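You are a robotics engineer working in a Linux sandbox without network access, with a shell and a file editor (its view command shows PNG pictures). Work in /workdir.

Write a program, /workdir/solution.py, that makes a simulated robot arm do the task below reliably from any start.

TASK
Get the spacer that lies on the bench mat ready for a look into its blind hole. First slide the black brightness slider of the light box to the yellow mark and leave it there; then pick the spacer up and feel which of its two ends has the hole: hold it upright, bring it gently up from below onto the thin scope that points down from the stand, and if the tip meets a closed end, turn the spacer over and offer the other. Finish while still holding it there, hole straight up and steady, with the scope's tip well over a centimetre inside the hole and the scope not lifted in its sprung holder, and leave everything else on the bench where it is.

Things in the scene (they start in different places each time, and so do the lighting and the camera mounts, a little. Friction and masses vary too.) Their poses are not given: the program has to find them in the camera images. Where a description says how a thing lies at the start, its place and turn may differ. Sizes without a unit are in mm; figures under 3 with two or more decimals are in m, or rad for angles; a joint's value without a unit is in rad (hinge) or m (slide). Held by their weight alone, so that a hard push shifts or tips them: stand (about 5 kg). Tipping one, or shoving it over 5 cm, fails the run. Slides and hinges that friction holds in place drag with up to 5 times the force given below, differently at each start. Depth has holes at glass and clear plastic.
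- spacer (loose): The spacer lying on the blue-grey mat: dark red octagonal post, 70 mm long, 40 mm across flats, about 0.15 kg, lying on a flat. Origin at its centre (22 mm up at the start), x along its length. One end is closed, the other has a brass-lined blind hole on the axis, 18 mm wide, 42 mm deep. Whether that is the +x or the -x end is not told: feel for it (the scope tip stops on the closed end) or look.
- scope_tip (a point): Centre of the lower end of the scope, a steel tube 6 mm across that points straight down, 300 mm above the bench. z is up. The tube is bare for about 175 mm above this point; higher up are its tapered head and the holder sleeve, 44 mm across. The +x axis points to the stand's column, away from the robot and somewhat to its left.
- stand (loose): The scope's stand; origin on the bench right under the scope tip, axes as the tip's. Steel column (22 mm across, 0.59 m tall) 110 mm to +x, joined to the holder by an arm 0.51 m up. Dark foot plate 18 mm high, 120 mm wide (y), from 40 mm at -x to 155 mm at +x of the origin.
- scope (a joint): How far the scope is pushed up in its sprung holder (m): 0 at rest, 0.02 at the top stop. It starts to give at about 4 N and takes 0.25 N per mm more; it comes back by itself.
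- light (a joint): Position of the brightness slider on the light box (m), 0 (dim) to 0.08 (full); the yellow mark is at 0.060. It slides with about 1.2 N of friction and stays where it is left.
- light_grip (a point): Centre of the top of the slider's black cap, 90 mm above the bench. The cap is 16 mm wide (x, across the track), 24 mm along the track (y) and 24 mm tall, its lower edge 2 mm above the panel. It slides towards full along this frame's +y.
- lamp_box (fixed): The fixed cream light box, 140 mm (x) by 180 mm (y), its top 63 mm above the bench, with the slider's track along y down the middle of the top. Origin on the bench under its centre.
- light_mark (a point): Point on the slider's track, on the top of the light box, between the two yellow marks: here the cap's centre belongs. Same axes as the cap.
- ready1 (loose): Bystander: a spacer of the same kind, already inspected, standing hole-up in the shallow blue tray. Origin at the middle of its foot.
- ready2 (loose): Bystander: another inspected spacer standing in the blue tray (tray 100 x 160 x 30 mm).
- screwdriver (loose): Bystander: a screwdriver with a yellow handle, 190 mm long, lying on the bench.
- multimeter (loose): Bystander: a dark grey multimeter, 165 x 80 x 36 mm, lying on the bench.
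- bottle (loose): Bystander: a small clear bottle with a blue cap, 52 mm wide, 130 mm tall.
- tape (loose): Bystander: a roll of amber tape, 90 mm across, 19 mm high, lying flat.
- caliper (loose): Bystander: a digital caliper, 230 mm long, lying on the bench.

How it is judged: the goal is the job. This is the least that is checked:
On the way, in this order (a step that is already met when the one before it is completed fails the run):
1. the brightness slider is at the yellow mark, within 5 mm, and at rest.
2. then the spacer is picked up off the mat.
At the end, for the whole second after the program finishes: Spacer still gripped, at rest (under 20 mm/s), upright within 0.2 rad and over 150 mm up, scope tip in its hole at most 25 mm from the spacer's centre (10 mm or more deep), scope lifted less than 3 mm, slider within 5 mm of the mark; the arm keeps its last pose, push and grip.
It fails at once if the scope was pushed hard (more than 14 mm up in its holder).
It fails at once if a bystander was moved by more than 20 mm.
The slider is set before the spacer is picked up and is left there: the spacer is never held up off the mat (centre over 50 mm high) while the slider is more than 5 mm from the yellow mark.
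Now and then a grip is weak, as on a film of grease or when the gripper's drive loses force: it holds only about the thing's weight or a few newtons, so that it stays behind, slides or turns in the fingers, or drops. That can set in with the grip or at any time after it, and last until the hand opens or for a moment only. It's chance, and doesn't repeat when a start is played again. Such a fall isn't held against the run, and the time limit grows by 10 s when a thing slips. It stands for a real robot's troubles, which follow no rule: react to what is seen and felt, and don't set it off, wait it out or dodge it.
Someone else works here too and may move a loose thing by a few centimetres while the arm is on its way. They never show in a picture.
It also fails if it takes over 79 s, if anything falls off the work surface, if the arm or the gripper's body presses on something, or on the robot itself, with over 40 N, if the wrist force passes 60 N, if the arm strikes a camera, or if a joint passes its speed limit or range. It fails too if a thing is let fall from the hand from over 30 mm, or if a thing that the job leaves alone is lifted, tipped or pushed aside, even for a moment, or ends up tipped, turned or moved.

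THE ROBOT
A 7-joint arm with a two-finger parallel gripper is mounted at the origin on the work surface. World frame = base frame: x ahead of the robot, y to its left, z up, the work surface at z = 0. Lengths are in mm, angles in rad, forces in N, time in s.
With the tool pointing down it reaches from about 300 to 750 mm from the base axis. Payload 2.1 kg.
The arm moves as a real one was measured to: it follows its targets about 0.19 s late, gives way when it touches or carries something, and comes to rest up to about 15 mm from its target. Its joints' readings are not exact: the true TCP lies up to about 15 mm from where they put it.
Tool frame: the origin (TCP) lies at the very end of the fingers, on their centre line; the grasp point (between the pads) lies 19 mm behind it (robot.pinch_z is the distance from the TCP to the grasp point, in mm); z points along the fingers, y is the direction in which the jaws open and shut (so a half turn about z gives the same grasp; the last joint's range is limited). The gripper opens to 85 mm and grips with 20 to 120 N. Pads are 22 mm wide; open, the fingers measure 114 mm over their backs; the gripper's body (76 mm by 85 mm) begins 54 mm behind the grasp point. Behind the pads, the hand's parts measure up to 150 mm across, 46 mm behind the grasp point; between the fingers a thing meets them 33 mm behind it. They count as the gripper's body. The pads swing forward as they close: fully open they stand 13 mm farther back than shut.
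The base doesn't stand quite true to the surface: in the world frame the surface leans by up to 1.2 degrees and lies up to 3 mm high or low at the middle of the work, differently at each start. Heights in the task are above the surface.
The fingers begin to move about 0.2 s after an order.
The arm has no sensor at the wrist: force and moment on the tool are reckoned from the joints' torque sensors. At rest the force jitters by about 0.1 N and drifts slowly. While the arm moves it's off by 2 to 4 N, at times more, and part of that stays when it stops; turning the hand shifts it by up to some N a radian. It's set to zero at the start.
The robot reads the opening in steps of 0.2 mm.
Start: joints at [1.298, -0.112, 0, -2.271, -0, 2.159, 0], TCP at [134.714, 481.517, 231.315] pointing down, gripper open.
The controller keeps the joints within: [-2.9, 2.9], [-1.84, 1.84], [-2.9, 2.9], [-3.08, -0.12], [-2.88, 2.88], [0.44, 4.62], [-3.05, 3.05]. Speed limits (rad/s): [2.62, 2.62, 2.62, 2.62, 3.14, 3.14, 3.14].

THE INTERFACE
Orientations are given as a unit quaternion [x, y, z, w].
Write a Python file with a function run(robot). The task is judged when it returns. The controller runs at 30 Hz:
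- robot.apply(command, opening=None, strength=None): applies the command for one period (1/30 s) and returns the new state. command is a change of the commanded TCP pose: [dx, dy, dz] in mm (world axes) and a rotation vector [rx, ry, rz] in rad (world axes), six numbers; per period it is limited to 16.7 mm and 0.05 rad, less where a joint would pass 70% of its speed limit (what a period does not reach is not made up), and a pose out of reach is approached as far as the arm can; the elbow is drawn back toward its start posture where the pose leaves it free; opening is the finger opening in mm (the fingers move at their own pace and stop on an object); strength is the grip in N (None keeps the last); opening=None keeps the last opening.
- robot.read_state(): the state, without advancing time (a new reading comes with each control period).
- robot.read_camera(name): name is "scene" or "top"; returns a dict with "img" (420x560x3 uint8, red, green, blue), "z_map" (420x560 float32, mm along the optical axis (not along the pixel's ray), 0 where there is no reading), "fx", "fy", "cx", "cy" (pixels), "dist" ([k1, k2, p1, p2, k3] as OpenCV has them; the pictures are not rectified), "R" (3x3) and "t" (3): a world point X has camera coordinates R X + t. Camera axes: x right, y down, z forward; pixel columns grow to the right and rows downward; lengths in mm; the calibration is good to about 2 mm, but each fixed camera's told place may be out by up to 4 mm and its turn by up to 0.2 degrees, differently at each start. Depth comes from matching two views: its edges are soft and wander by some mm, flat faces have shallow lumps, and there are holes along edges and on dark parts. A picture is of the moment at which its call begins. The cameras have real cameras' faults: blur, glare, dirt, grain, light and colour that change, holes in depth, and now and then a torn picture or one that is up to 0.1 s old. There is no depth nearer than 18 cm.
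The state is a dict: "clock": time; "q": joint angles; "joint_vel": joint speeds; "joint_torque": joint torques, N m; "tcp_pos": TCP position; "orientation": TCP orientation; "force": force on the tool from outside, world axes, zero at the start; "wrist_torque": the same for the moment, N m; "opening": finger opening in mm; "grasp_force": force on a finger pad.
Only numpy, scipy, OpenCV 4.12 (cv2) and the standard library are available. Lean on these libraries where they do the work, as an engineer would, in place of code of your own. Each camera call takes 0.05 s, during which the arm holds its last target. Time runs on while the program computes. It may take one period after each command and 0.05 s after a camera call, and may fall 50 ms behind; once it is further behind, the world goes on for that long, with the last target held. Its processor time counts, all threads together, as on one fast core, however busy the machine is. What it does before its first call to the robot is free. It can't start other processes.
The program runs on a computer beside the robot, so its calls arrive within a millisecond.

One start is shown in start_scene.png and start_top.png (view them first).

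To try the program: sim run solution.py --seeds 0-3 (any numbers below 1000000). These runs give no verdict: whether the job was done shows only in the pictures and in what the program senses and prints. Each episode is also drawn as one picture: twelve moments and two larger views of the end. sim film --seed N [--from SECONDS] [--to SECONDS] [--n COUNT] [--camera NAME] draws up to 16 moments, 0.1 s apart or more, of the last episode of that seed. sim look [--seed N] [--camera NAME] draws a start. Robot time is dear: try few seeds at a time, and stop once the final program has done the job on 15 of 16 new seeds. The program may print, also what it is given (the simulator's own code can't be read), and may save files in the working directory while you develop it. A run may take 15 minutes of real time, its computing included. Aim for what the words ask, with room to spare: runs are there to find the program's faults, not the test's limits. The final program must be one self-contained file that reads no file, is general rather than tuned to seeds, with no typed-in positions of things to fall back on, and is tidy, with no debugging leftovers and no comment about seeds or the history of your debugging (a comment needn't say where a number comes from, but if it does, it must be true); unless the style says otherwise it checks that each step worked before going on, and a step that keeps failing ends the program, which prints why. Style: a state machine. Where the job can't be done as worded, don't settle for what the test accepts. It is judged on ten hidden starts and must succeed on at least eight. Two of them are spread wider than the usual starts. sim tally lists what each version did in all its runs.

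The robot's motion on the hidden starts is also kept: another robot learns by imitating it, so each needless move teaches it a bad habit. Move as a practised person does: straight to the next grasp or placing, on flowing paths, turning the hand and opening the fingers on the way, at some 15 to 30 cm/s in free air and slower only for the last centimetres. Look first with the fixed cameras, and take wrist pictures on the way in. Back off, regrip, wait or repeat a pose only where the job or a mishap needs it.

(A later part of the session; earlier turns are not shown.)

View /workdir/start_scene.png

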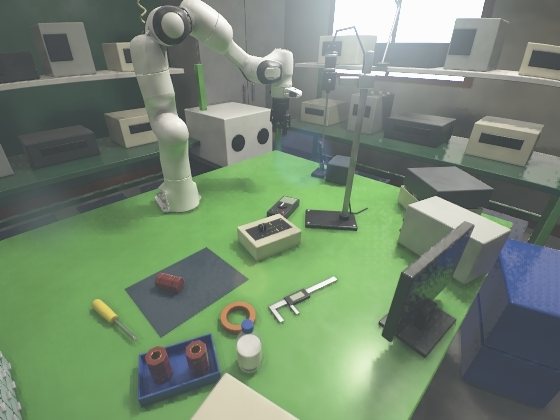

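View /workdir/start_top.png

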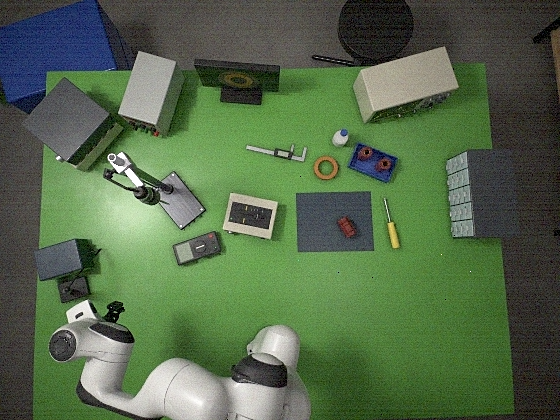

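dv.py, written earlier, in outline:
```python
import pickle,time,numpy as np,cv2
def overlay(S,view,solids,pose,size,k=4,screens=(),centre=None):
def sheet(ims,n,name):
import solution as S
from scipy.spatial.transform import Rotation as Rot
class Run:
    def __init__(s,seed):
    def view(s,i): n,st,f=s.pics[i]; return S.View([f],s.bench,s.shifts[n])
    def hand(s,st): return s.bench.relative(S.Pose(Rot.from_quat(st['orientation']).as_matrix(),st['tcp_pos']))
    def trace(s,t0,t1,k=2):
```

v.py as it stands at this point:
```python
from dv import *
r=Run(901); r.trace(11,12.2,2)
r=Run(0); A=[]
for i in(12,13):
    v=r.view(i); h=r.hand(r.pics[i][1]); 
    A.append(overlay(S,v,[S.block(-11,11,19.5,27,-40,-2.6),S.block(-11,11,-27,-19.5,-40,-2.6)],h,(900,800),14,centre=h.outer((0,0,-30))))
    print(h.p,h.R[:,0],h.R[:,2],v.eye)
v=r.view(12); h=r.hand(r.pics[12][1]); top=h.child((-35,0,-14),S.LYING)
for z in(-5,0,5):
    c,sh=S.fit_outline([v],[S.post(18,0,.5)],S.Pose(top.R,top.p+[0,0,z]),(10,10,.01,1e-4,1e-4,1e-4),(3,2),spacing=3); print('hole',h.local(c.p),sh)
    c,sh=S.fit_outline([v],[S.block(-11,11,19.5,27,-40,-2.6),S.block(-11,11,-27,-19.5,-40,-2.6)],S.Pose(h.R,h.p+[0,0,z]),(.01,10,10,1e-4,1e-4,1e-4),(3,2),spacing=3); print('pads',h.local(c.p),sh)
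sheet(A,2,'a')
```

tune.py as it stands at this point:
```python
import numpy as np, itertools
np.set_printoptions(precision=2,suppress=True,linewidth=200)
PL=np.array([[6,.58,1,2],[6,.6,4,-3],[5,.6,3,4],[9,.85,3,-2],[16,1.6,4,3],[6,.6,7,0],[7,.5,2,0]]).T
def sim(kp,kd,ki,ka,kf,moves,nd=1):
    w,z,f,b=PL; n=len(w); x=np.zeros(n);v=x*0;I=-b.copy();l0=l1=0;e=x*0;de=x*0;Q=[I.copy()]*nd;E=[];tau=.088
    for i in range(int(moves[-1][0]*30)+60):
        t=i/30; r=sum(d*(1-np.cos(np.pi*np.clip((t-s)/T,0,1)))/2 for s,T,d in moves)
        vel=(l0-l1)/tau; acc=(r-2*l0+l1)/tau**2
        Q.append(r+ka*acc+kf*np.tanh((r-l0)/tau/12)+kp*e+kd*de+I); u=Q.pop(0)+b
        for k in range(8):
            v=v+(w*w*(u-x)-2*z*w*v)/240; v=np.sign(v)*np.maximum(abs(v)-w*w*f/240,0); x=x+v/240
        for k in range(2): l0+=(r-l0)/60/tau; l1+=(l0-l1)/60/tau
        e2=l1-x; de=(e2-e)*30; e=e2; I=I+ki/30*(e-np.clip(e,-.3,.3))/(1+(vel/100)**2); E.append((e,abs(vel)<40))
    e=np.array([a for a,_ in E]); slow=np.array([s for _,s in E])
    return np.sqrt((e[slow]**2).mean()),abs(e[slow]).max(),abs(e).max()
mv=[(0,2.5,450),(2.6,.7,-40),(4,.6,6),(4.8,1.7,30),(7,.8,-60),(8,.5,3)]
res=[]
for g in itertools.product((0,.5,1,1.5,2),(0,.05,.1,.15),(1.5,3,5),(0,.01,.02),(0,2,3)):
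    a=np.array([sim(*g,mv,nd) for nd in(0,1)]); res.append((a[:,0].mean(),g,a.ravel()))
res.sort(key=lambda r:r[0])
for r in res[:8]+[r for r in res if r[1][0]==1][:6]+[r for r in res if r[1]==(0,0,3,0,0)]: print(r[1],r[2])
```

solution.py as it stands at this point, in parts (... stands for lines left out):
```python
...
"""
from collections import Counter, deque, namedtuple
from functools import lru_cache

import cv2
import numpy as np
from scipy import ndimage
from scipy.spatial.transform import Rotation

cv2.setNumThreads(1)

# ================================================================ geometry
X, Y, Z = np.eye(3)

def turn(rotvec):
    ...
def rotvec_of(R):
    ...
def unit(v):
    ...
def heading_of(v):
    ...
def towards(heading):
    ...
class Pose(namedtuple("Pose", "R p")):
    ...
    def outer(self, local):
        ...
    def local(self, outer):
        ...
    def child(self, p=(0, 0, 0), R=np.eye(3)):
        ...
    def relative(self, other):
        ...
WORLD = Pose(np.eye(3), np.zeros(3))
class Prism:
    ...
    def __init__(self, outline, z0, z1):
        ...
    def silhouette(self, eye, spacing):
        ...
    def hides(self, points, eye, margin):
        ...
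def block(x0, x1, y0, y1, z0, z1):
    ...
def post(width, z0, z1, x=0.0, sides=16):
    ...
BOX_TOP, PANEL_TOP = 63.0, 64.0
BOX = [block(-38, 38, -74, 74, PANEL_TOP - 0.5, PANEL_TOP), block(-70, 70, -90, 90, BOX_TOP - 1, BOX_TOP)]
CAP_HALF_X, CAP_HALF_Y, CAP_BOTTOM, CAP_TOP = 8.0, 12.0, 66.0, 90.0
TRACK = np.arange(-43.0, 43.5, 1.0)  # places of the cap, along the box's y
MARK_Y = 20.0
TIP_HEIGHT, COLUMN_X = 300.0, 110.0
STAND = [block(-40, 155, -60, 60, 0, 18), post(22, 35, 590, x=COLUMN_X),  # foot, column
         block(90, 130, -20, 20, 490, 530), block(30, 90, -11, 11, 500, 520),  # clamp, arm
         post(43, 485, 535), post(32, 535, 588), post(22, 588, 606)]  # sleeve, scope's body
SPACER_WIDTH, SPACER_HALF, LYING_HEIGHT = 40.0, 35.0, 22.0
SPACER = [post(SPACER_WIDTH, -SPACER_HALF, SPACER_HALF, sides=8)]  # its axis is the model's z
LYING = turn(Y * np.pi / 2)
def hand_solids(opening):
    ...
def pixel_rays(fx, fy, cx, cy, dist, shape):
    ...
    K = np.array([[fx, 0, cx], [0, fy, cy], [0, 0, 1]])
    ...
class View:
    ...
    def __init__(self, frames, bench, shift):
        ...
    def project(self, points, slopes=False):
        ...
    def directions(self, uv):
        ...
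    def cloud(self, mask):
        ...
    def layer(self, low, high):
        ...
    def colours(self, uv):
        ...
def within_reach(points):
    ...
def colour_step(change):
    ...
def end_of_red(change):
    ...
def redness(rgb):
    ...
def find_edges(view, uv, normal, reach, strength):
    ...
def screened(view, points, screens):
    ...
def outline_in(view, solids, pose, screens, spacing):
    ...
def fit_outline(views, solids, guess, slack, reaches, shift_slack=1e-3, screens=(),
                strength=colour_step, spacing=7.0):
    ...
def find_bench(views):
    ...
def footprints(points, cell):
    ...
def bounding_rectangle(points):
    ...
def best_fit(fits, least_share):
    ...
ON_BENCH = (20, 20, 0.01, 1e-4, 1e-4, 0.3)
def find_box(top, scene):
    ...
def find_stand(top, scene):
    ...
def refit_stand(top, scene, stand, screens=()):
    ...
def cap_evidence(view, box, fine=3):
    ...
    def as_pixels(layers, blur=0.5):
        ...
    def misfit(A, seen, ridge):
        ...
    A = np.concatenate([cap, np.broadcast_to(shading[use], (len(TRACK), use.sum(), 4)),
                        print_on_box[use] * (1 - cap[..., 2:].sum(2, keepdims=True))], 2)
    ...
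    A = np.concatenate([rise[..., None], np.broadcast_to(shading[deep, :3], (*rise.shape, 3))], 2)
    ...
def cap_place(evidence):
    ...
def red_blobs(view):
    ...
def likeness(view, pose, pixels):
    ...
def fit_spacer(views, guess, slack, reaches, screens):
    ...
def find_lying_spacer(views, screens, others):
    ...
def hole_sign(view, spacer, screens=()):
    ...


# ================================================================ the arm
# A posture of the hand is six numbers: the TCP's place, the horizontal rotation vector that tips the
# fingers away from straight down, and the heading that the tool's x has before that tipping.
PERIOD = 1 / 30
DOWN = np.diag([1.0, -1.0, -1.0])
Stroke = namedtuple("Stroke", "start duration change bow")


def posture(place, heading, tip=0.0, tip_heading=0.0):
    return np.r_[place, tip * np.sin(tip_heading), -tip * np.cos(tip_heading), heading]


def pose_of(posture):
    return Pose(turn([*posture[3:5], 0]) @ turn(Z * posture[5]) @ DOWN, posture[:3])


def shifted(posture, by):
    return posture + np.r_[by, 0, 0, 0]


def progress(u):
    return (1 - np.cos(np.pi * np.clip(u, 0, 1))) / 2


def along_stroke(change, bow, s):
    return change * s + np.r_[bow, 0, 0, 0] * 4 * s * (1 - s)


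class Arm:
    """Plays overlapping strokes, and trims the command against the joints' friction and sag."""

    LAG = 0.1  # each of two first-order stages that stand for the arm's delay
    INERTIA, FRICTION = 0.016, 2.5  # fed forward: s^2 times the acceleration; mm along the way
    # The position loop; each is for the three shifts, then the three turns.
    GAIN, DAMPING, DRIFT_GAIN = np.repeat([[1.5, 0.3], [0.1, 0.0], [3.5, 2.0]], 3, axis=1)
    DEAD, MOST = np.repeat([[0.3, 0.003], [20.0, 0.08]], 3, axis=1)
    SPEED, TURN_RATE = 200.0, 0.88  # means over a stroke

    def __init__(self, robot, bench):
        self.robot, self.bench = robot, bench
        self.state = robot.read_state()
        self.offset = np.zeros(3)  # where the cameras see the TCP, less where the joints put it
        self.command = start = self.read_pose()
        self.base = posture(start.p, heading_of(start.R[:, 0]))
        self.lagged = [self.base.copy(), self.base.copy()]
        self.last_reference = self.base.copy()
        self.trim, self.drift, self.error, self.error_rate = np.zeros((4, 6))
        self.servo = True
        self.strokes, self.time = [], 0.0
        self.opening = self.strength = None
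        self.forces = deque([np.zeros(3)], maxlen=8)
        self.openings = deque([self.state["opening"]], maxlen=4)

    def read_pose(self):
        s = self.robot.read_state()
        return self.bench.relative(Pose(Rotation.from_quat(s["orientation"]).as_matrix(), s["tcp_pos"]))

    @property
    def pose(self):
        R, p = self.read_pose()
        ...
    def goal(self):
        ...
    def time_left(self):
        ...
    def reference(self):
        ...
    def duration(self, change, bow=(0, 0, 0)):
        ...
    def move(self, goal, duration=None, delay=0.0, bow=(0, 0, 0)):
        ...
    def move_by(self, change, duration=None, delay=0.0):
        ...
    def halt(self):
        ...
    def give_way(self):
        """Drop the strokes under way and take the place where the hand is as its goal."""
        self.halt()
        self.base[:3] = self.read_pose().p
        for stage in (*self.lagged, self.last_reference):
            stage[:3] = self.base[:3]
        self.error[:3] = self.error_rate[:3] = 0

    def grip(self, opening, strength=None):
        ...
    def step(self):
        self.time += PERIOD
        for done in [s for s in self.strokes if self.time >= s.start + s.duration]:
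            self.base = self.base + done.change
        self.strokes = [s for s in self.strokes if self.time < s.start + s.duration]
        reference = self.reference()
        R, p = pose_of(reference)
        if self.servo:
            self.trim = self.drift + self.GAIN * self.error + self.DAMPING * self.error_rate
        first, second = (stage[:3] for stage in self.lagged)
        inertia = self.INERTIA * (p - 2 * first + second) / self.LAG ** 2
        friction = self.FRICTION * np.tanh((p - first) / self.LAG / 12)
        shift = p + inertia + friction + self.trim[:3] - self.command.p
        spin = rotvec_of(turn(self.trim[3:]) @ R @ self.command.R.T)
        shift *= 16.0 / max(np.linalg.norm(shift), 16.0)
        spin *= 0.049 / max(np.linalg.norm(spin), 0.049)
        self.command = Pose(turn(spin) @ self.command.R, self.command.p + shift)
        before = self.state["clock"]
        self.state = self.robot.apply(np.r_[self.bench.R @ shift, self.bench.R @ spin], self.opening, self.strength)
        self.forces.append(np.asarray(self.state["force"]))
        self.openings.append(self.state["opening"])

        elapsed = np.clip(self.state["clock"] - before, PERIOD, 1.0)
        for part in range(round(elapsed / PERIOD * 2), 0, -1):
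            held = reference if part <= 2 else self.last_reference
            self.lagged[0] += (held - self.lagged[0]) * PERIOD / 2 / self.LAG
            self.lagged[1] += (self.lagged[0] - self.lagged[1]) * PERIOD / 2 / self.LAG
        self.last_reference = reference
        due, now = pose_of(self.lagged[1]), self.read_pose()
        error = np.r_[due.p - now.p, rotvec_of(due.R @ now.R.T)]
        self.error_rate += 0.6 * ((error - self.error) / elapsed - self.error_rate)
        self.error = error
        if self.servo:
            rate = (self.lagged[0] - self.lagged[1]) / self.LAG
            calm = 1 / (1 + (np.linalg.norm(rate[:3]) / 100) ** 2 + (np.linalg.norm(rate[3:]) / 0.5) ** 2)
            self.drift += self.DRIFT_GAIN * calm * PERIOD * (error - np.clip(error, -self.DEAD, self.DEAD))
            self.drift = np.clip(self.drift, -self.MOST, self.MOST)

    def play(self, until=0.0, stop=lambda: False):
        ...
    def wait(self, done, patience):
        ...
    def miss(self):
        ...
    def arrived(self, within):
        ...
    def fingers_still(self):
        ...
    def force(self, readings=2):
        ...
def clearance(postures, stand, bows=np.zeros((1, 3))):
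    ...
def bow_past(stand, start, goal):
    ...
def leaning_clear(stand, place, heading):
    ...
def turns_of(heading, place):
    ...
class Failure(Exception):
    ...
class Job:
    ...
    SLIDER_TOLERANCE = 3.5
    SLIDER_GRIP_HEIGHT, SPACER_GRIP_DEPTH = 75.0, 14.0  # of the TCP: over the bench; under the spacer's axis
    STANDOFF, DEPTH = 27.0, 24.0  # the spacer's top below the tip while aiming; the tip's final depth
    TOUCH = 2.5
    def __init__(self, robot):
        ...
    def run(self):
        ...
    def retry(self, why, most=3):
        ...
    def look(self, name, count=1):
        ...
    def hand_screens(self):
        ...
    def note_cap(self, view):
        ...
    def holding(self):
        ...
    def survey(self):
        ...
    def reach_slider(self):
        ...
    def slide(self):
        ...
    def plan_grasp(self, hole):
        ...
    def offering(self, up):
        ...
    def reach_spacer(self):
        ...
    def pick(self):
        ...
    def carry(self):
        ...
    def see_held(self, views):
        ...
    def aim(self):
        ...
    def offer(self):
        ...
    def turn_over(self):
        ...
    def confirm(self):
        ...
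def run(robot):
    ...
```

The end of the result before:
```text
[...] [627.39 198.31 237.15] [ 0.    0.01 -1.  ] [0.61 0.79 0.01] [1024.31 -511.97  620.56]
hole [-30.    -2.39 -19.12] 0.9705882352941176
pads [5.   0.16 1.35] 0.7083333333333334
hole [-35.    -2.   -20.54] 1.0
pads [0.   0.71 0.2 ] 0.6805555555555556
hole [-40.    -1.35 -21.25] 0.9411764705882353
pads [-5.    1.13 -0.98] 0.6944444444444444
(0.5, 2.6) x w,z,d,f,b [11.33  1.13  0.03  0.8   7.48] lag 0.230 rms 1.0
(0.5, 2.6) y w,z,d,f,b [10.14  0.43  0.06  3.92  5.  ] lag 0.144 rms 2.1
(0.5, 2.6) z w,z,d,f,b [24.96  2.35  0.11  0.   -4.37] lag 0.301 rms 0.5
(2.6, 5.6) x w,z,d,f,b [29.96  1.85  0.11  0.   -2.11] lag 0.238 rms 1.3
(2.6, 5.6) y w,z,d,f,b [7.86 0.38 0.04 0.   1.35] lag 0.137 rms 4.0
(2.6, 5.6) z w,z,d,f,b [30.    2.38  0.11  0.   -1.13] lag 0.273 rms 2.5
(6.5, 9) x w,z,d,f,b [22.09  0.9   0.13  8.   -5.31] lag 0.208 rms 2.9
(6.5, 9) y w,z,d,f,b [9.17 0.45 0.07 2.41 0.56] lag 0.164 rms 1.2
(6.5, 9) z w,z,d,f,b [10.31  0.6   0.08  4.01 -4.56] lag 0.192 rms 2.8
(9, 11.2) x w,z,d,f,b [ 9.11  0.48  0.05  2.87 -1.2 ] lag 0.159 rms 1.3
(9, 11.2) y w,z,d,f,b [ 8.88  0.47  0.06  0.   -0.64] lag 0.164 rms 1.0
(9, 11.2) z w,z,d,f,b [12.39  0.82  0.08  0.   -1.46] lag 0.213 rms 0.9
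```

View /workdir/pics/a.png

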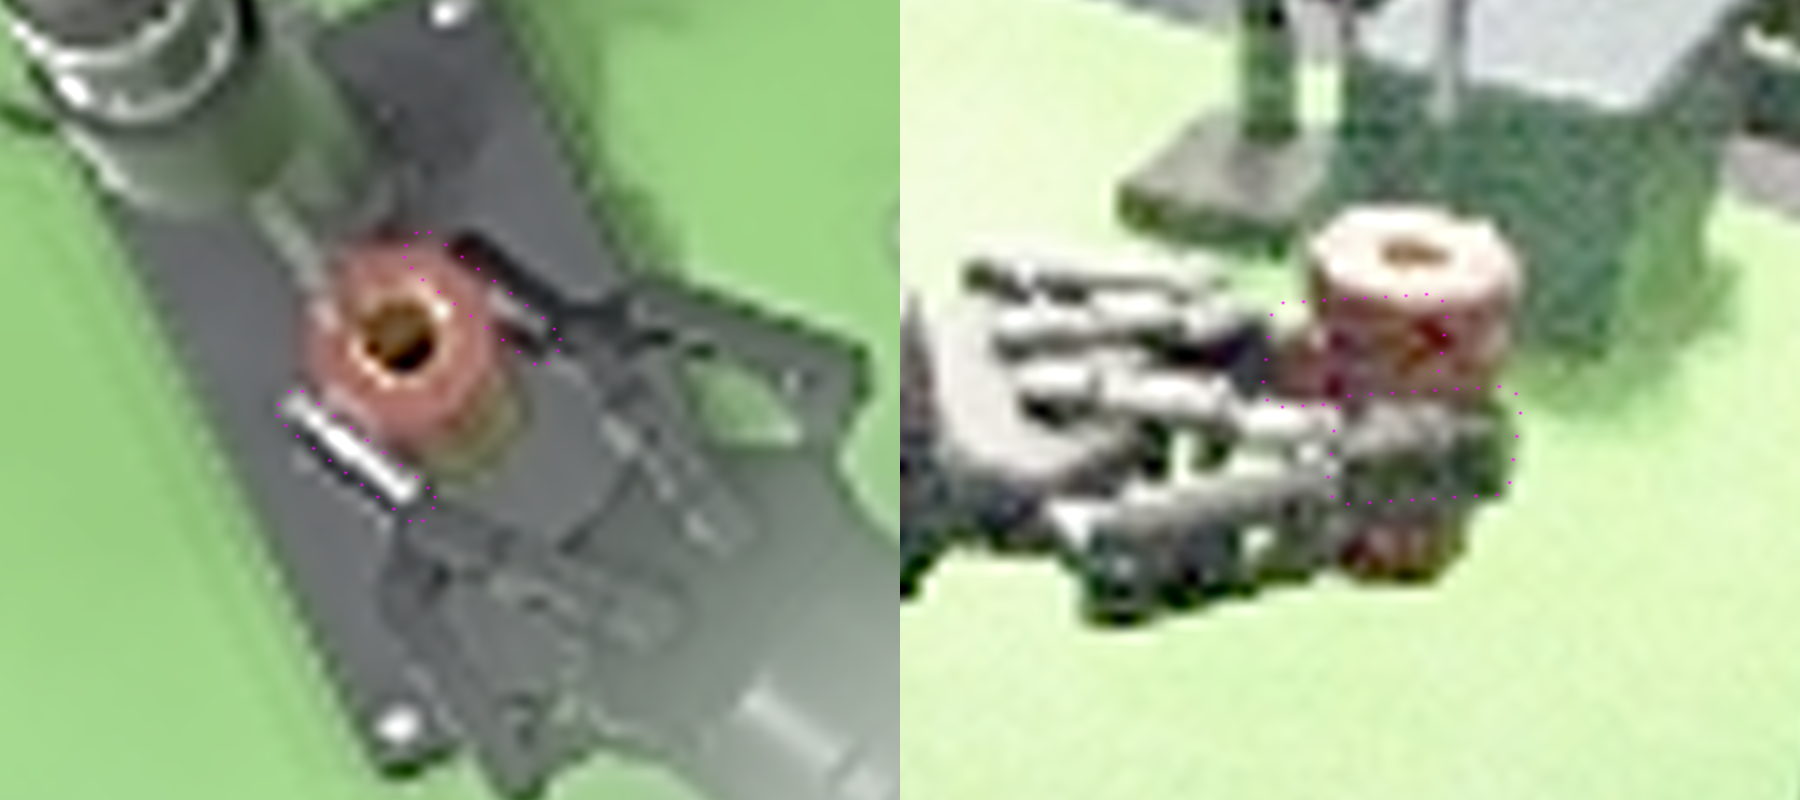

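```bash
cd /workdir; cat > v.py <<'E'
from dv import *
def model(op):
    b=346-13*(op/85)**3; p=op/2
    return [S.post(75,173,208),S.post(88,140,173)]
CAP=[S.post(63.5,0,1)]
A=[];B=[]
for i in range(8):
    d=pickle.load(open(f'data/cap{i}.pkl','rb')); st=d['state']
    tp,sc=[S.View(d[c][:3],S.WORLD,(0,0)) for c in('top','scene')]
    h=S.Pose(Rot.from_quat(st['orientation']).as_matrix(),st['tcp_pos']).child((0,0,-346))
    c,sh=S.fit_outline([tp],CAP,h,(10,10,.01,1e-4,1e-4,1e-4),(5,3,2),spacing=5)
    f,sh2=S.fit_outline([sc],model(85),h,(8,8,8,1e-3,1e-3,1e-3),(4,2,1.5),spacing=5)
    P=h.local(tp.cloud(np.ones((420,560),bool))); m=(np.hypot(P[:,0],P[:,1])<20)&(abs(P[:,2])<40); co=np.linalg.lstsq(np.c_[P[m,:2],np.ones(m.sum())],P[m,2],rcond=None)[0]
    print(i,'cap',h.local(c.p),round(sh,2),'depth',co,'flange',f.p-h.p,round(sh2,2),'bench mid',S.find_bench([tp]).outer([450,0,0])[2].round(1),S.find_bench([sc]).outer([450,0,0])[2].round(1))
    if i<4:
        A.append(overlay(S,sc,model(85)+CAP+[S.block(-11,11,42,50,300,333),S.block(-11,11,-50,-42,300,333)],h,(450,850),9)); B.append(overlay(S,tp,CAP+[S.post(88,140,173)],h,(450,400),7))
cv2.imwrite('pics/a.png',np.vstack([np.hstack(A),np.hstack(B)]))
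E
python3 v.py
```

View /workdir/pics/a.png

```text
0 cap [-0.52  4.06  0.  ] 0.56 depth [ 0.18  0.04 -7.54] flange [-3.43 -1.67 -1.76] 0.49 bench mid 4.6 -6.0
1 cap [ 3.92  5.47 -0.  ] 0.74 depth [ 0.18  0.03 -5.91] flange [-1.47 -0.59  1.58] 0.66 bench mid 3.2 -3.6
2 cap [ 4.48 -3.09 -0.  ] 0.7 depth [ 0.28  0.06 -3.61] flange [-5.09 -1.22  0.8 ] 0.68 bench mid -2.4 0.1
3 cap [ 4.76  6.1  -0.  ] 0.58 depth [ 0.25  0.01 -3.81] flange [-1.21  0.44  5.44] 0.64 bench mid 0.5 10.7
4 cap [2.93 3.62 0.  ] 0.68 depth [ 0.25  0.04 -4.64] flange [-5.68 -1.07  4.01] 0.68 bench mid 7.1 5.5
5 cap [0.33 1.61 0.  ] 0.7 depth [ 0.21  0.04 -0.27] flange [-1.53 -1.63  1.76] 0.78 bench mid -1.2 5.6
6 cap [1.14 3.83 0.  ] 0.62 depth [ 0.19 -0.01 -1.32] flange [-2.28 -1.39  0.21] 0.78 bench mid -4.0 2.9
7 cap [-1.15  3.73  0.  ] 0.56 depth [ 0.23  0.02 -0.28] flange [-1.17  2.67  2.7 ] 0.65 bench mid 0.5 5.3
```

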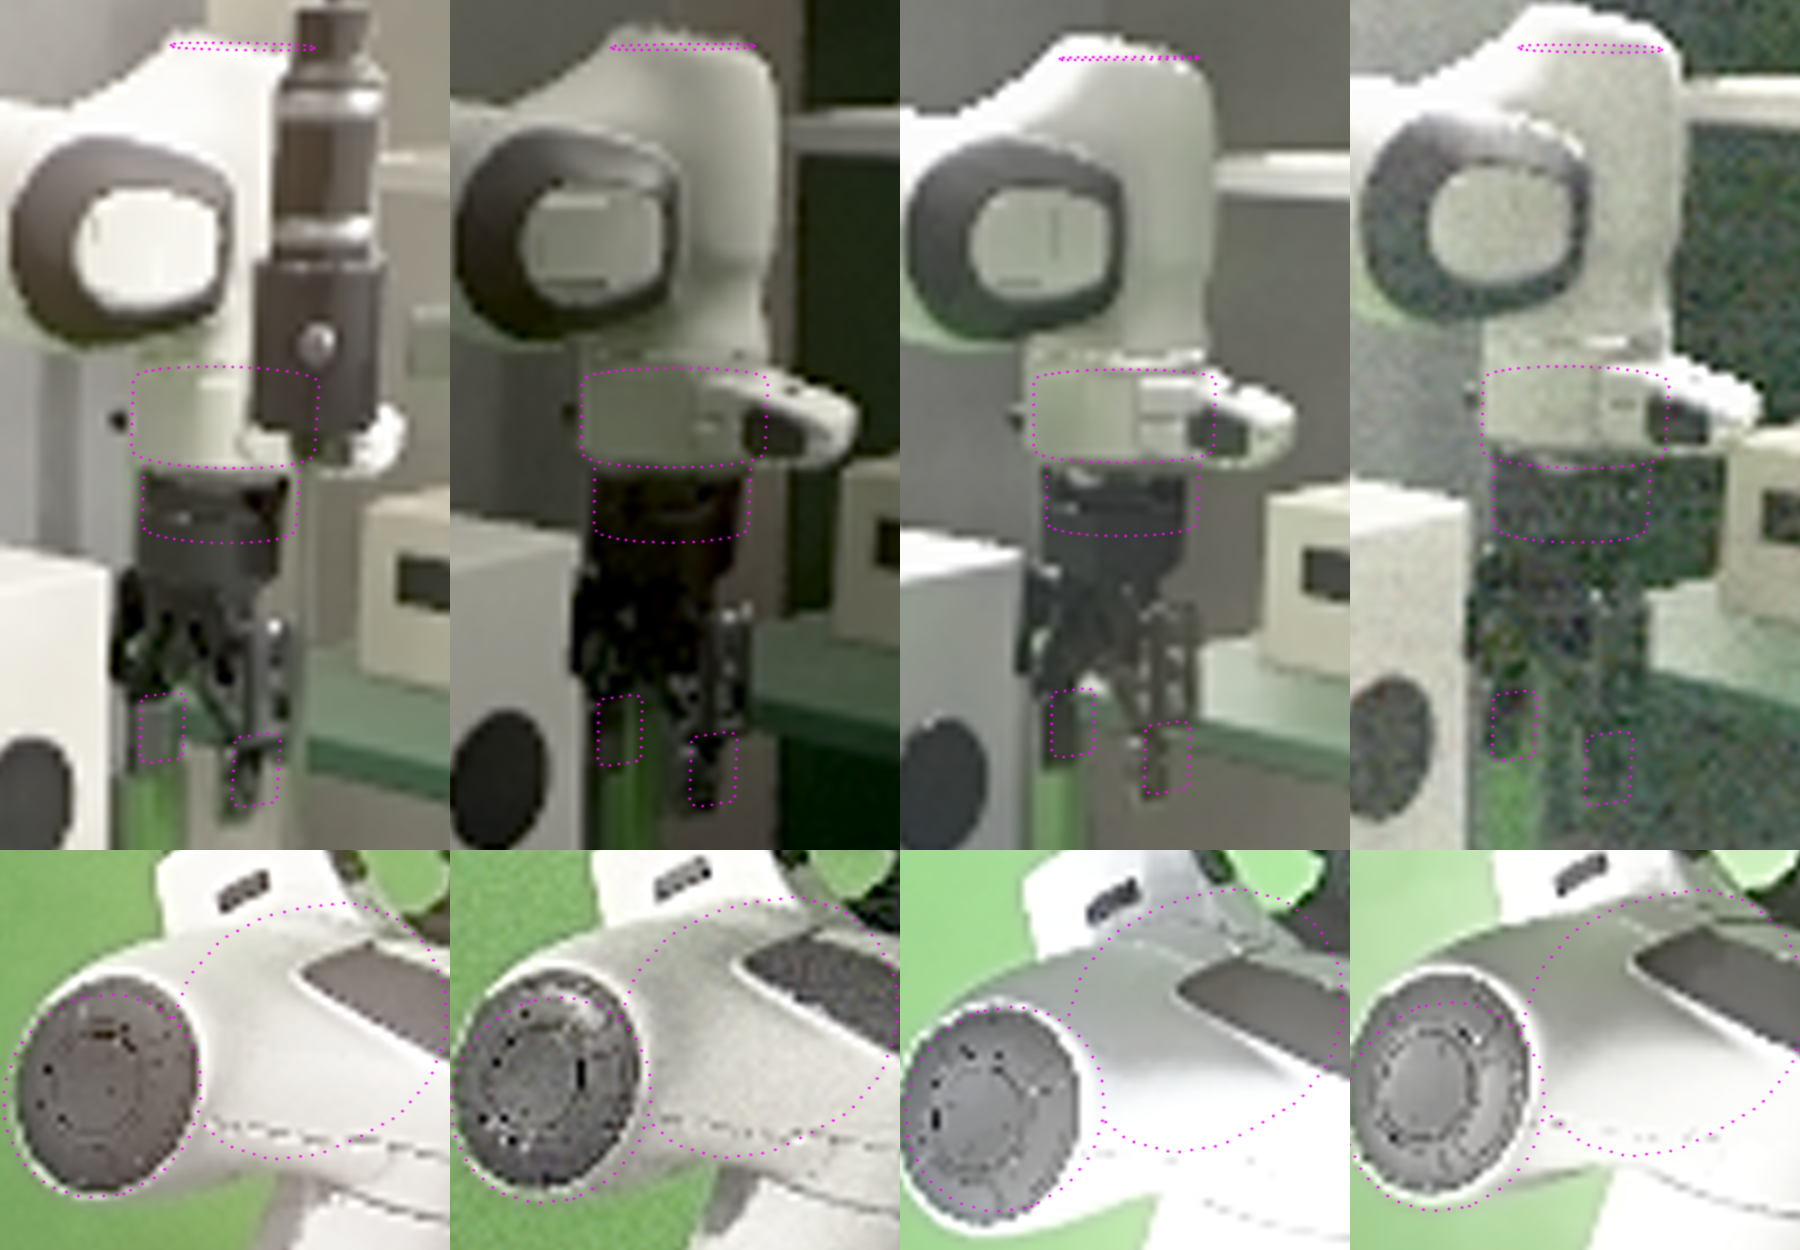

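```bash
cd /workdir; cat > tune.py <<'E'
import numpy as np, itertools
from scipy.signal.windows import tukey
np.set_printoptions(precision=2,suppress=True,linewidth=200)
W=np.r_[0,np.cumsum(tukey(200,.8))];W/=W[-1]
prog=lambda u:np.interp(u,np.linspace(0,1,201),W)
TAN=np.array([[8,.4,1,2,.06],[9,.45,2.4,-3,.085],[8.9,.47,.5,4,.075],[7,.55,1.5,0,.04]]).T
RAD=np.array([[10.3,.6,4,2,.095],[12,.8,3,-3,.095],[25,1.6,4,4,.125],[11,1.1,2,0,.045],[10,.6,6,-4,.08]]).T
def sim(PL,kp,ki,ka,kf,tau,v0,moves):
    w,z,f,b,dl=PL; n=len(w); x=np.zeros(n);v=x*0;I=-b.copy();l=np.zeros(3);e=x*0;E=[];H=np.tile(I,(4000,1));j=40;dl=(dl*240).astype(int);ar=np.arange(n)
    for i in range(int(moves[-1][0]*30)+60):
        t=i/30; r=sum(d*prog((t-s)/T) for s,T,d in moves)
        vel=(l[1]-l[2])/tau; acc=(r-2*l[0]+l[1])/tau**2
        u=r+ka*acc+kf*np.tanh((r-l[0])/tau/8)+kp*e+I
        for k in range(8):
            H[j]=u;j+=1
            v=v+(w*w*(H[j-1-dl,ar]+b-x)-2*z*w*v)/240; v=np.sign(v)*np.maximum(abs(v)-w*w*f/240,0); x=x+v/240
        for k in range(2): l+=(np.r_[r,l[:2]]-l)/60/tau
        e=l[2]-x; I=I+ki/30*(e-np.clip(e,-.3,.3))/(1+(vel/v0)**2); E.append((e,abs(vel)<15))
    e=np.array([a for a,_ in E]); slow=np.array([s for _,s in E])
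    return np.sqrt((e[slow]**2).mean()),abs(e[slow]).max(),abs(e).max()
mv=[(0,2.5,450),(2.6,.7,-40),(4,.6,6),(4.8,1.7,30),(7,.8,-60),(8,.5,3)]
for name,PL,kfs in(('tan',TAN,(0,1,2)),('rad',RAD,(2,3,4))):
  res=[]
  for g in itertools.product((0,.2,.4),(1.5,2.5,3.5),(0,.005),kfs,(.058,.066,.074),(20,60)):
    a=np.array(sim(PL,*g,mv)); res.append((a[0],g,a))
  res.sort(key=lambda r:r[0])
  for r in res[:8]+[r for r in res if r[1][4]==.066 and r[1][1]==2.5][:5]: print(name,r[1],r[2])
E
python3 tune.py
```

```text
tan (0.4, 2.5, 0.005, 1, 0.066, 20) [ 0.48  2.46 10.23]
tan (0.4, 2.5, 0.005, 0, 0.058, 20) [0.48 2.54 6.58]
tan (0.4, 1.5, 0.005, 1, 0.066, 20) [ 0.49  2.39 10.25]
tan (0.4, 2.5, 0.005, 0, 0.066, 20) [0.49 1.99 9.56]
tan (0.4, 3.5, 0.005, 1, 0.066, 20) [ 0.5   2.51 10.21]
tan (0.4, 3.5, 0.005, 0, 0.066, 20) [0.5  1.98 9.58]
tan (0.4, 1.5, 0.005, 1, 0.074, 20) [ 0.5   1.82 14.71]
tan (0.4, 1.5, 0.005, 0, 0.058, 20) [0.5  2.51 6.49]
tan (0.4, 2.5, 0.005, 1, 0.066, 20) [ 0.48  2.46 10.23]
tan (0.4, 2.5, 0.005, 0, 0.066, 20) [0.49 1.99 9.56]
tan (0.2, 2.5, 0.005, 0, 0.066, 20) [ 0.55  2.69 11.22]
tan (0.4, 2.5, 0.005, 0, 0.066, 60) [0.58 2.29 9.36]
tan (0.2, 2.5, 0.005, 1, 0.066, 20) [ 0.6   3.35 11.98]
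rad (0.4, 1.5, 0, 4, 0.066, 20) [ 0.85  2.15 13.04]
rad (0.4, 1.5, 0, 4, 0.074, 20) [0.88 2.59 7.9 ]
rad (0.4, 1.5, 0, 4, 0.058, 20) [ 0.9   2.26 18.25]
rad (0.4, 1.5, 0, 4, 0.074, 60) [0.9  2.48 7.45]
rad (0.4, 2.5, 0, 4, 0.066, 20) [ 0.91  2.71 12.93]
rad (0.4, 2.5, 0, 4, 0.074, 20) [0.94 3.2  7.81]
rad (0.4, 2.5, 0, 4, 0.058, 20) [ 0.97  2.4  18.11]
rad (0.4, 1.5, 0, 4, 0.066, 60) [ 0.97  2.24 12.44]
rad (0.4, 2.5, 0, 4, 0.066, 20) [ 0.91  2.71 12.93]
rad (0.4, 2.5, 0, 4, 0.066, 60) [ 1.03  2.54 11.96]
rad (0.4, 2.5, 0, 3, 0.066, 60) [ 1.07  3.78 12.44]
rad (0.2, 2.5, 0, 4, 0.066, 20) [ 1.1   3.81 15.04]
rad (0.4, 2.5, 0, 3, 0.066, 20) [ 1.12  3.88 13.57]
```

```bash
cd /workdir; python3 - <<'E'
s=open('solution.py').read()
a=s.index('class Arm:'); b=s.index('    def read_pose')
s=s[:a]+'''class Arm:
    """Plays overlapping strokes, and trims the command against the joints' friction and sag."""

    LAG = 0.066  # each of three first-order stages that stand for the arm's delay
    FRICTION = np.array([3.3, 1.0, 3.3])  # mm of lead: away from the base, round it, upward
    # The position loop; each is for the three shifts, then the three turns.
    GAIN, DRIFT_GAIN = np.repeat([[0.3, 0.0], [2.3, 1.8]], 3, axis=1)
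    DEAD, MOST = np.repeat([[0.3, 0.004], [20.0, 0.08]], 3, axis=1)
    SPEED, TURN_RATE = 195.0, 0.85  # means over a stroke

    def __init__(self, robot, bench):
        self.robot, self.bench = robot, bench
        self.state = robot.read_state()
        self.offset = np.zeros(3)  # where the cameras see the TCP, less where the joints put it
        self.command = start = self.read_pose()
        self.base = posture(start.p, heading_of(start.R[:, 0]))
        self.lagged = np.tile(self.base, (4, 1))  # the reference, then its delayed stages
        self.trim, self.error = np.zeros((2, 6))
        self.drift = np.r_[0, 0, 0, rotvec_of(start.R @ pose_of(self.base).R.T)]
        self.servo = True
        self.strokes, self.time = [], 0.0
        self.opening = self.strength = None
        self.forces = deque([np.zeros(3)], maxlen=8)
        self.openings = deque([self.state["opening"]], maxlen=4)

'''+s[b:]
a=s.index('        reference = self.reference()\n        R, p'); b=s.index('    def play(')
s=s[:a]+'''        reference = self.reference()
        R, p = pose_of(reference)
        if self.servo:
            self.trim = self.drift + self.GAIN * self.error
        polar = turn(Z * heading_of(p))
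        lead = polar @ (self.FRICTION * np.tanh((p - self.lagged[1, :3]) @ polar / self.LAG / 10))
        shift = p + lead + self.trim[:3] - self.command.p
        spin = rotvec_of(turn(self.trim[3:]) @ R @ self.command.R.T)
        shift *= 16.0 / max(np.linalg.norm(shift), 16.0)
        spin *= 0.049 / max(np.linalg.norm(spin), 0.049)
        self.command = Pose(turn(spin) @ self.command.R, self.command.p + shift)
        before = self.state["clock"]
        self.state = self.robot.apply(np.r_[self.bench.R @ shift, self.bench.R @ spin], self.opening, self.strength)
        self.forces.append(np.asarray(self.state["force"]))
        self.openings.append(self.state["opening"])

        self.let_pass(self.state["clock"] - before - PERIOD)  # spent on looking, with the last target held
        self.lagged[0] = reference
        self.let_pass(PERIOD)
        due, now = pose_of(self.lagged[-1]), self.read_pose()
        self.error = np.r_[due.p - now.p, rotvec_of(due.R @ now.R.T)]
        if self.servo:
            rate = (self.lagged[-2] - self.lagged[-1]) / self.LAG
            calm = 1 / (1 + (np.linalg.norm(rate[:3]) / 35) ** 2 + (np.linalg.norm(rate[3:]) / 0.2) ** 2)
            felt = self.error - np.clip(self.error, -self.DEAD, self.DEAD)
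            self.drift = np.clip(self.drift + self.DRIFT_GAIN * calm * PERIOD * felt, -self.MOST, self.MOST)

    def let_pass(self, time):
        for _ in range(round(min(time, 1.0) / PERIOD * 2)):
            self.lagged[1:] += (self.lagged[:-1] - self.lagged[1:]) * PERIOD / 2 / self.LAG

'''+s[b:]
s=s.replace('''        for stage in (*self.lagged, self.last_reference):
            stage[:3] = self.base[:3]
        self.error[:3] = self.error_rate[:3] = 0
''','''        self.lagged[:, :3] = self.base[:3]
        self.error[:3] = 0
''')
s=s.replace('''def progress(u):
    return (1 - np.cos(np.pi * np.clip(u, 0, 1))) / 2
''','''def progress(u):
    """The share of a stroke's way that is done after the share u of its time."""
    return np.interp(u * (len(PROFILE) - 1), np.arange(len(PROFILE)), PROFILE / PROFILE[-1])
''').replace('Stroke = named','PROFILE = np.cumsum(windows.tukey(400, 0.75))\nStroke = named').replace('from scipy.spatial','from scipy.signal import windows\nfrom scipy.spatial')
open('solution.py','w').write(s)
E
cat > exp2.py <<'E'

def _touch(self):
    arm=self.arm; b=self.box; h=heading_of(b.R[:,1])-np.pi; arm.grip(0)
    def probe(d,name):
        arm.wait(lambda:False,.5); f=arm.force(4)@d
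        arm.move_by(45*d,3); print(arm.play(stop=lambda:f-arm.force()@d>4)); arm.give_way(); print(name,b.local(arm.pose.p))
        arm.wait(lambda:False,.2); self.look('scene');self.look('top'); arm.move_by(-25*d); arm.play()
    g=posture(b.outer((0,-70,98)),h); arm.move(g,bow=bow_past(self.stand,arm.goal,g)+(0,0,40)); arm.play(); probe(-Z,'top 63')
    arm.move(posture(b.outer((0,-130,100)),h));arm.play();arm.move(posture(b.outer((0,-130,55)),h));arm.play(); probe(b.R[:,1],'wall -101')
    arm.move(posture(b.outer((-105,-130,55)),h));arm.play();arm.move(posture(b.outer((-105,-30,55)),h));arm.play(); probe(b.R[:,0],'wall -77')
Job.reach_slider=_touch
E
cat solution.py exp2.py rec.py > dev.py; sim run dev.py --seeds 1; mv data/r545112.pkl data/s901.pkl
cat > v.py <<'E'
from dv import *
r=Run(901); r.trace(0,10.5,6)
def model(op):
    b=346-13*(op/85)**3; p=op/2
    return [S.block(-11,11,p,p+7,b-30,b),S.block(-11,11,-p-7,-p,b-30,b),S.post(75,173,208),S.post(88,140,173)]
CAP=[S.post(63.5,0,1)]
A=[]
for i in(6,8,10):
        st=r.pics[i][1]; h=r.hand(st).child((0,0,-346)); sc=r.view(i); tp=r.view(i+1); h2=r.hand(r.pics[i+1][1]).child((0,0,-346))
        c,sh=S.fit_outline([tp],CAP,h2,(10,10,.01,1e-4,1e-4,1e-4),(5,3,2),spacing=5); print('cap',(c.p-h2.p)@r.box.R,sh)
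        g=S.Pose(h.R,h.p+c.p-h2.p)
        f,sh=S.fit_outline([sc],model(st['opening']),g,(1,1,8,.008,.008,.005),(4,2,1.5),spacing=5); print('   hand',(f.outer((0,0,346))-h.outer((0,0,346)))@r.box.R,sh)
        A.append(overlay(S,sc,S.BOX,r.box,(600,800),8,centre=f.outer((0,0,300))))
sheet(A,3,'a')
E
python3 v.py
```

View /workdir/pics/a.png

```text
seed 1: ran (17.17 s, 0.1 s of it while the program computed)
  peaks (forces smoothed over 0.04 s; joint_speed as a share of its limit): {'wrist_N': 6.75, 'joint_speed': 0.28}
  printed:
      0.0 s  survey
        cap -21.0
        cap -19.7
        box [536.  87.  -2.] stand [440. 344.   2.] spacer [ 507. -218.   20.]
      0.4 s  _touch
    False
    top 63 [ -1.5521132  -68.87948093  76.67192491]
    False
    wall -101 [   0.12168342 -114.50071      54.97407897]
    False
    wall -77 [-72.6823426  -30.89365485  55.11173782]
    done: the scope is in the spacer's hole
    rec 545112
seed 1 drawn, picture: /workdir/pics/film_13_1.png
1 run
0.43 [130.7 481.1 226.7] e [0. 0. 0.] [0. 0. 0.] tr [0. 0. 0.] F [-0.1  0.1 -0.1] 85.5 0
0.63 [130.7 481.1 226.7] e [ 0.  -0.1  0. ] [ 0.  1. -0.] tr [ 0. -0.  0.] F [-0.1  0.2 -0. ] 81.9 0
0.83 [132.2 479.  225.1] e [-0.  -0.6  1.3] [ 0.2  0.9 -0.3] tr [-0.  -0.2  0.5] F [-0.6  1.1 -0.2] 54.2 0
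1.03 [138.3 472.  223.6] e [-1.7 -2.8  3.4] [ 0.4  0.8 -1. ] tr [-0.6 -1.   1.4] F [-0.8  1.3  1.1] 22.9 0
1.23 [148.2 455.3 224.5] e [-2.5 -5.7  3.3] [ 0.5  0.6 -1.3] tr [-0.9 -2.   1.5] F [-0.6  1.9  0.9] 0.0 0
1.43 [163.4 426.  224.8] e [-2.2 -7.1  3. ] [ 0.5  0.3 -1.5] tr [-0.8 -2.6  1.4] F [-1.2  1.5  0.3] 0.0 0
1.63 [185.  385.9 222.5] e [-1.6 -6.8  4. ] [ 0.5 -0.3 -1.5] tr [-0.6 -2.5  1.7] F [-1.3  0.9  0.5] 0.0 0
1.83 [213.4 339.2 219.2] e [-1.9 -4.9  4.3] [ 0.5 -0.6 -1.6] tr [-0.7 -2.   1.9] F [-4.  -0.4 -0.1] 0.0 0
2.03 [244.  290.8 214.8] e [-0.7 -1.7  3.1] [ 0.4 -0.8 -1.6] tr [-0.4 -1.   1.5] F [-2.4  1.1  0.3] 0.0 0
2.23 [276.5 246.5 208.7] e [2.2 0.5 1.2] [ 0.3 -0.9 -1.6] tr [ 0.5 -0.4  1. ] F [-3.2  0.2  0.2] 0.0 0
2.43 [313.5 207.1 201.1] e [ 2.2 -1.4 -2.1] [-0.4 -0.5 -1.7] tr [ 0.5 -0.9 -0. ] F [-5.7  1.7  0.6] 0.0 0
2.63 [348.5 167.4 186.5] e [ 6.4 -0.2 -1.2] [-0.9 -0.2 -1.6] tr [ 1.8 -0.6  0.2] F [-6.7  2.1  0.1] 0.0 0
2.83 [388.2 129.6 172.7] e [ 9.8  1.6 -2.2] [-0.9  0.3 -1.8] tr [ 2.8 -0.  -0.1] F [-7.3  3.1 -0.1] 0.0 0
3.03 [431.2  96.  157.8] e [10.4  3.  -5.2] [-0.4  0.7 -2.1] tr [ 3.1  0.4 -1. ] F [-5.8  3.7  0.8] 0.0 0
3.23 [472.5  68.7 139.4] e [11.   2.6 -5.3] [-0.3  0.6 -2. ] tr [ 3.3  0.3 -1. ] F [-6.6  3.7 -0.1] 0.0 0
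3.43 [508.7  46.9 121.2] e [10.1  3.  -3.1] [-0.1  0.3 -1.8] tr [ 3.1  0.4 -0.4] F [-6.9  5.2  0.4] 0.0 0
3.63 [536.5  31.  106.8] e [ 8.1  4.9 -0.7] [ 0.3  0.  -1.5] tr [2.6 1.  0.3] F [-6.2  4.9 -1. ] 0.0 0
3.83 [554.1  23.4  97.7] e [5.3 5.  1.4] [ 0.6 -0.  -1.3] tr [2.1 1.3 0.9] F [-7.5  7.1 -2. ] 0.0 0
4.03 [562.5  21.6  94. ] e [3.  3.8 2.4] [ 0.7  0.1 -1.1] tr [2.  1.7 1.6] F [-8.   6.6 -0.2] 0.0 0
4.23 [564.5  23.3  94.3] e [2.1 1.5 1.4] [ 0.5  0.2 -0.7] tr [2.6 1.9 1.9] F [-7.7  6.3 -0.7] 0.0 0
4.43 [565.   24.6  94.2] e [ 1.9 -0.1  1.4] [ 0.2  0.2 -0.4] tr [3.3 1.5 2.4] F [-8.5  6.5 -1.1] 0.0 0
4.63 [565.8  24.9  94.4] e [ 1.1 -0.6  1.2] [-0.1  0.2 -0.1] tr [3.6 1.3 2.8] F [-8.4  6.1 -0.9] 0.0 0
4.83 [566.4  25.5  94.5] e [ 0.4 -1.1  1. ] [-0.4  0.3  0. ] tr [3.6 0.9 3.1] F [-8.3  6.3 -0.4] 0.0 0
5.03 [566.2  26.   94.1] e [ 0.5 -1.7  1. ] [-0.6  0.2  0.1] tr [3.7 0.2 3.4] F [-8.1  5.8 -0.2] 0.0 0
5.23 [566.   25.6  93.7] e [ 0.7 -1.3  0.2] [-0.6  0.2  0.2] tr [ 3.9 -0.2  3.4] F [-7.9  6.5  0.4] 0.0 0
5.43 [565.5  25.3  92.4] e [ 1.1 -0.9 -1.3] [-0.5  0.1  0.2] tr [ 4.3 -0.4  2.7] F [-7.9  5.9  0.9] 0.0 0
5.63 [563.9  25.1  88.5] e [ 2.6 -0.8 -1.3] [-0.4 -0.3  0.2] tr [ 5.3 -0.6  2.3] F [-8.2  5.9  1.1] 0.0 0
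5.83 [563.7  24.9  83.4] e [ 3.2 -0.5 -0.8] [-0.4 -0.5  0.2] tr [ 6.4 -0.6  2.2] F [-7.8  5.5  1.2] 0.0 0
6.03 [564.2  24.7  78.3] e [ 2.7 -0.4 -0.4] [-0.3 -0.5  0.2] tr [ 7.  -0.6  2.3] F [-8.6  5.6  1.3] 0.0 0
6.23 [564.9  24.7  74.3] e [ 2.1 -0.3 -0.4] [-0.2 -0.4  0.2] tr [ 7.5 -0.6  2.3] F [-12.3   5.9   4.7] -0.0 2
6.43 [565.2  24.7  74.3] e [-0.4 -0.  -0.1] [-0.2 -0.3  0.2] tr [ 6.8 -0.5  2.3] F [-11.4   6.3   3.6] -0.0 1
6.73 [565.9  24.7  74.9] e [-0.6  0.   0.7] [-0.1 -0.3  0.2] tr [ 6.7 -0.5  2.6] F [-9.3  6.1  0. ] -0.0 0
6.93 [571.   25.2  85.2] e [-5.5 -0.4  5.4] [-0.1  0.4  0.2] tr [ 5.  -0.6  4.3] F [-6.3  6.7 -0.6] 0.0 0
7.13 [572.6  24.8  99.6] e [-7.1 -1.3 -0.5] [-0.2  0.9  0.2] tr [ 3.3 -1.   2.9] F [-7.3  5.6  1.1] 0.0 0
7.33 [576.3   9.4 100.9] e [-2.  -5.  -2.3] [-0.1  1.1  1. ] tr [ 4.4 -2.3  2.2] F [-8.3  6.8  0.8] 0.0 0
7.53 [588.3 -22.2 100.4] e [ 0.6 -0.5 -2.6] [0.  1.1 1.6] tr [ 5.2 -1.   2.1] F [-7.9  5.6  0.3] 0.0 0
7.73 [593.8 -34.7  96.3] e [-2.   6.6 -2.4] [0.2 1.  1.9] tr [4.3 1.8 1.8] F [-5.5  5.2  1.5] 0.0 0
7.93 [590.5 -27.6  77.3] e [ 2.2 -1.1 -5.7] [ 0.1 -0.1  1.3] tr [ 5.5 -0.3  0.7] F [-6.5  5.1  1.2] 0.0 0
8.13 [589.  -27.4  52.1] e [ 3.5 -2.6  1.5] [ 0.2 -0.6  1.1] tr [ 6.2 -1.   2.7] F [-6.3  6.3  0.5] 0.0 0
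8.33 [590.9 -29.   49.5] e [ 3.1 -0.8  4.2] [ 0.2 -0.7  1.3] tr [ 7.5 -0.8  5.3] F [-6.4  5.7  1.1] 0.0 0
8.53 [595.8 -28.9  53.1] e [-2.7 -0.7 -0.3] [ 0.2 -0.   1.2] tr [ 5.5 -0.9  4.4] F [-7.5  6.   0.9] 0.0 0
8.73 [595.8 -28.8  53. ] e [-2.9 -0.9 -0.5] [ 0.2 -0.   0.9] tr [ 4.2 -1.2  4.3] F [-7.6  6.   0.6] 0.0 0
8.93 [595.7 -28.9  52.9] e [-2.9 -0.4 -0.4] [ 0.2 -0.   0.6] tr [ 3.  -1.3  4.2] F [-7.9  5.9  0.8] 0.0 0
9.13 [595.5 -27.8  52.7] e [-3.3 -0.4 -0.2] [ 0.2 -0.1  0.4] tr [ 1.6 -1.3  4.3] F [-7.6  5.3  1. ] 0.0 0
9.33 [593.2 -25.4  51.3] e [-2.3 -0.7  1.1] [ 0.1 -0.3  0.1] tr [ 0.9 -1.5  4.8] F [-7.3  6.3  1.1] 0.0 0
9.53 [590.3 -22.4  51.3] e [-0.8 -0.5  1.4] [ 0.  -0.5 -0.2] tr [ 0.9 -1.5  5.3] F [-7.1  5.7  0.9] 0.0 0
9.73 [588.  -18.8  52.3] e [-0.4 -0.   0.4] [-0.  -0.5 -0.5] tr [ 1.  -1.4  5.2] F [-6.8  6.1  1.7] 0.0 0
9.93 [586.3 -15.9  52.4] e [-0.5  0.6  0.1] [-0.1 -0.4 -0.9] tr [ 0.9 -1.2  5.1] F [-7.3  5.1  0.7] -0.0 0
10.13 [586.3 -15.7  52.5] e [-2.5  4.8  0.1] [ 0. -0. -1.] tr [-0.1  1.   5.1] F [-6.1  2.3  0.1] -0.0 2
10.33 [586.3 -16.   52.6] e [-0.1  0.2 -0.1] [ 0.2  0.2 -0.8] tr [0.4 0.2 5. ] F [-7.5  5.2  0.3] -0.0 0
cap [-4.5   3.88  0.04] 0.96
   hand [-9.01  4.24 -0.26] 0.3983050847457627
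cap [-5.05  4.37 -0.04] 1.0
   hand [-3.54  3.69 -0.69] 0.43103448275862066
cap [-4.55  3.94 -0.02] 0.92
   hand [-8.58  0.9   0.82] 0.47058823529411764
```

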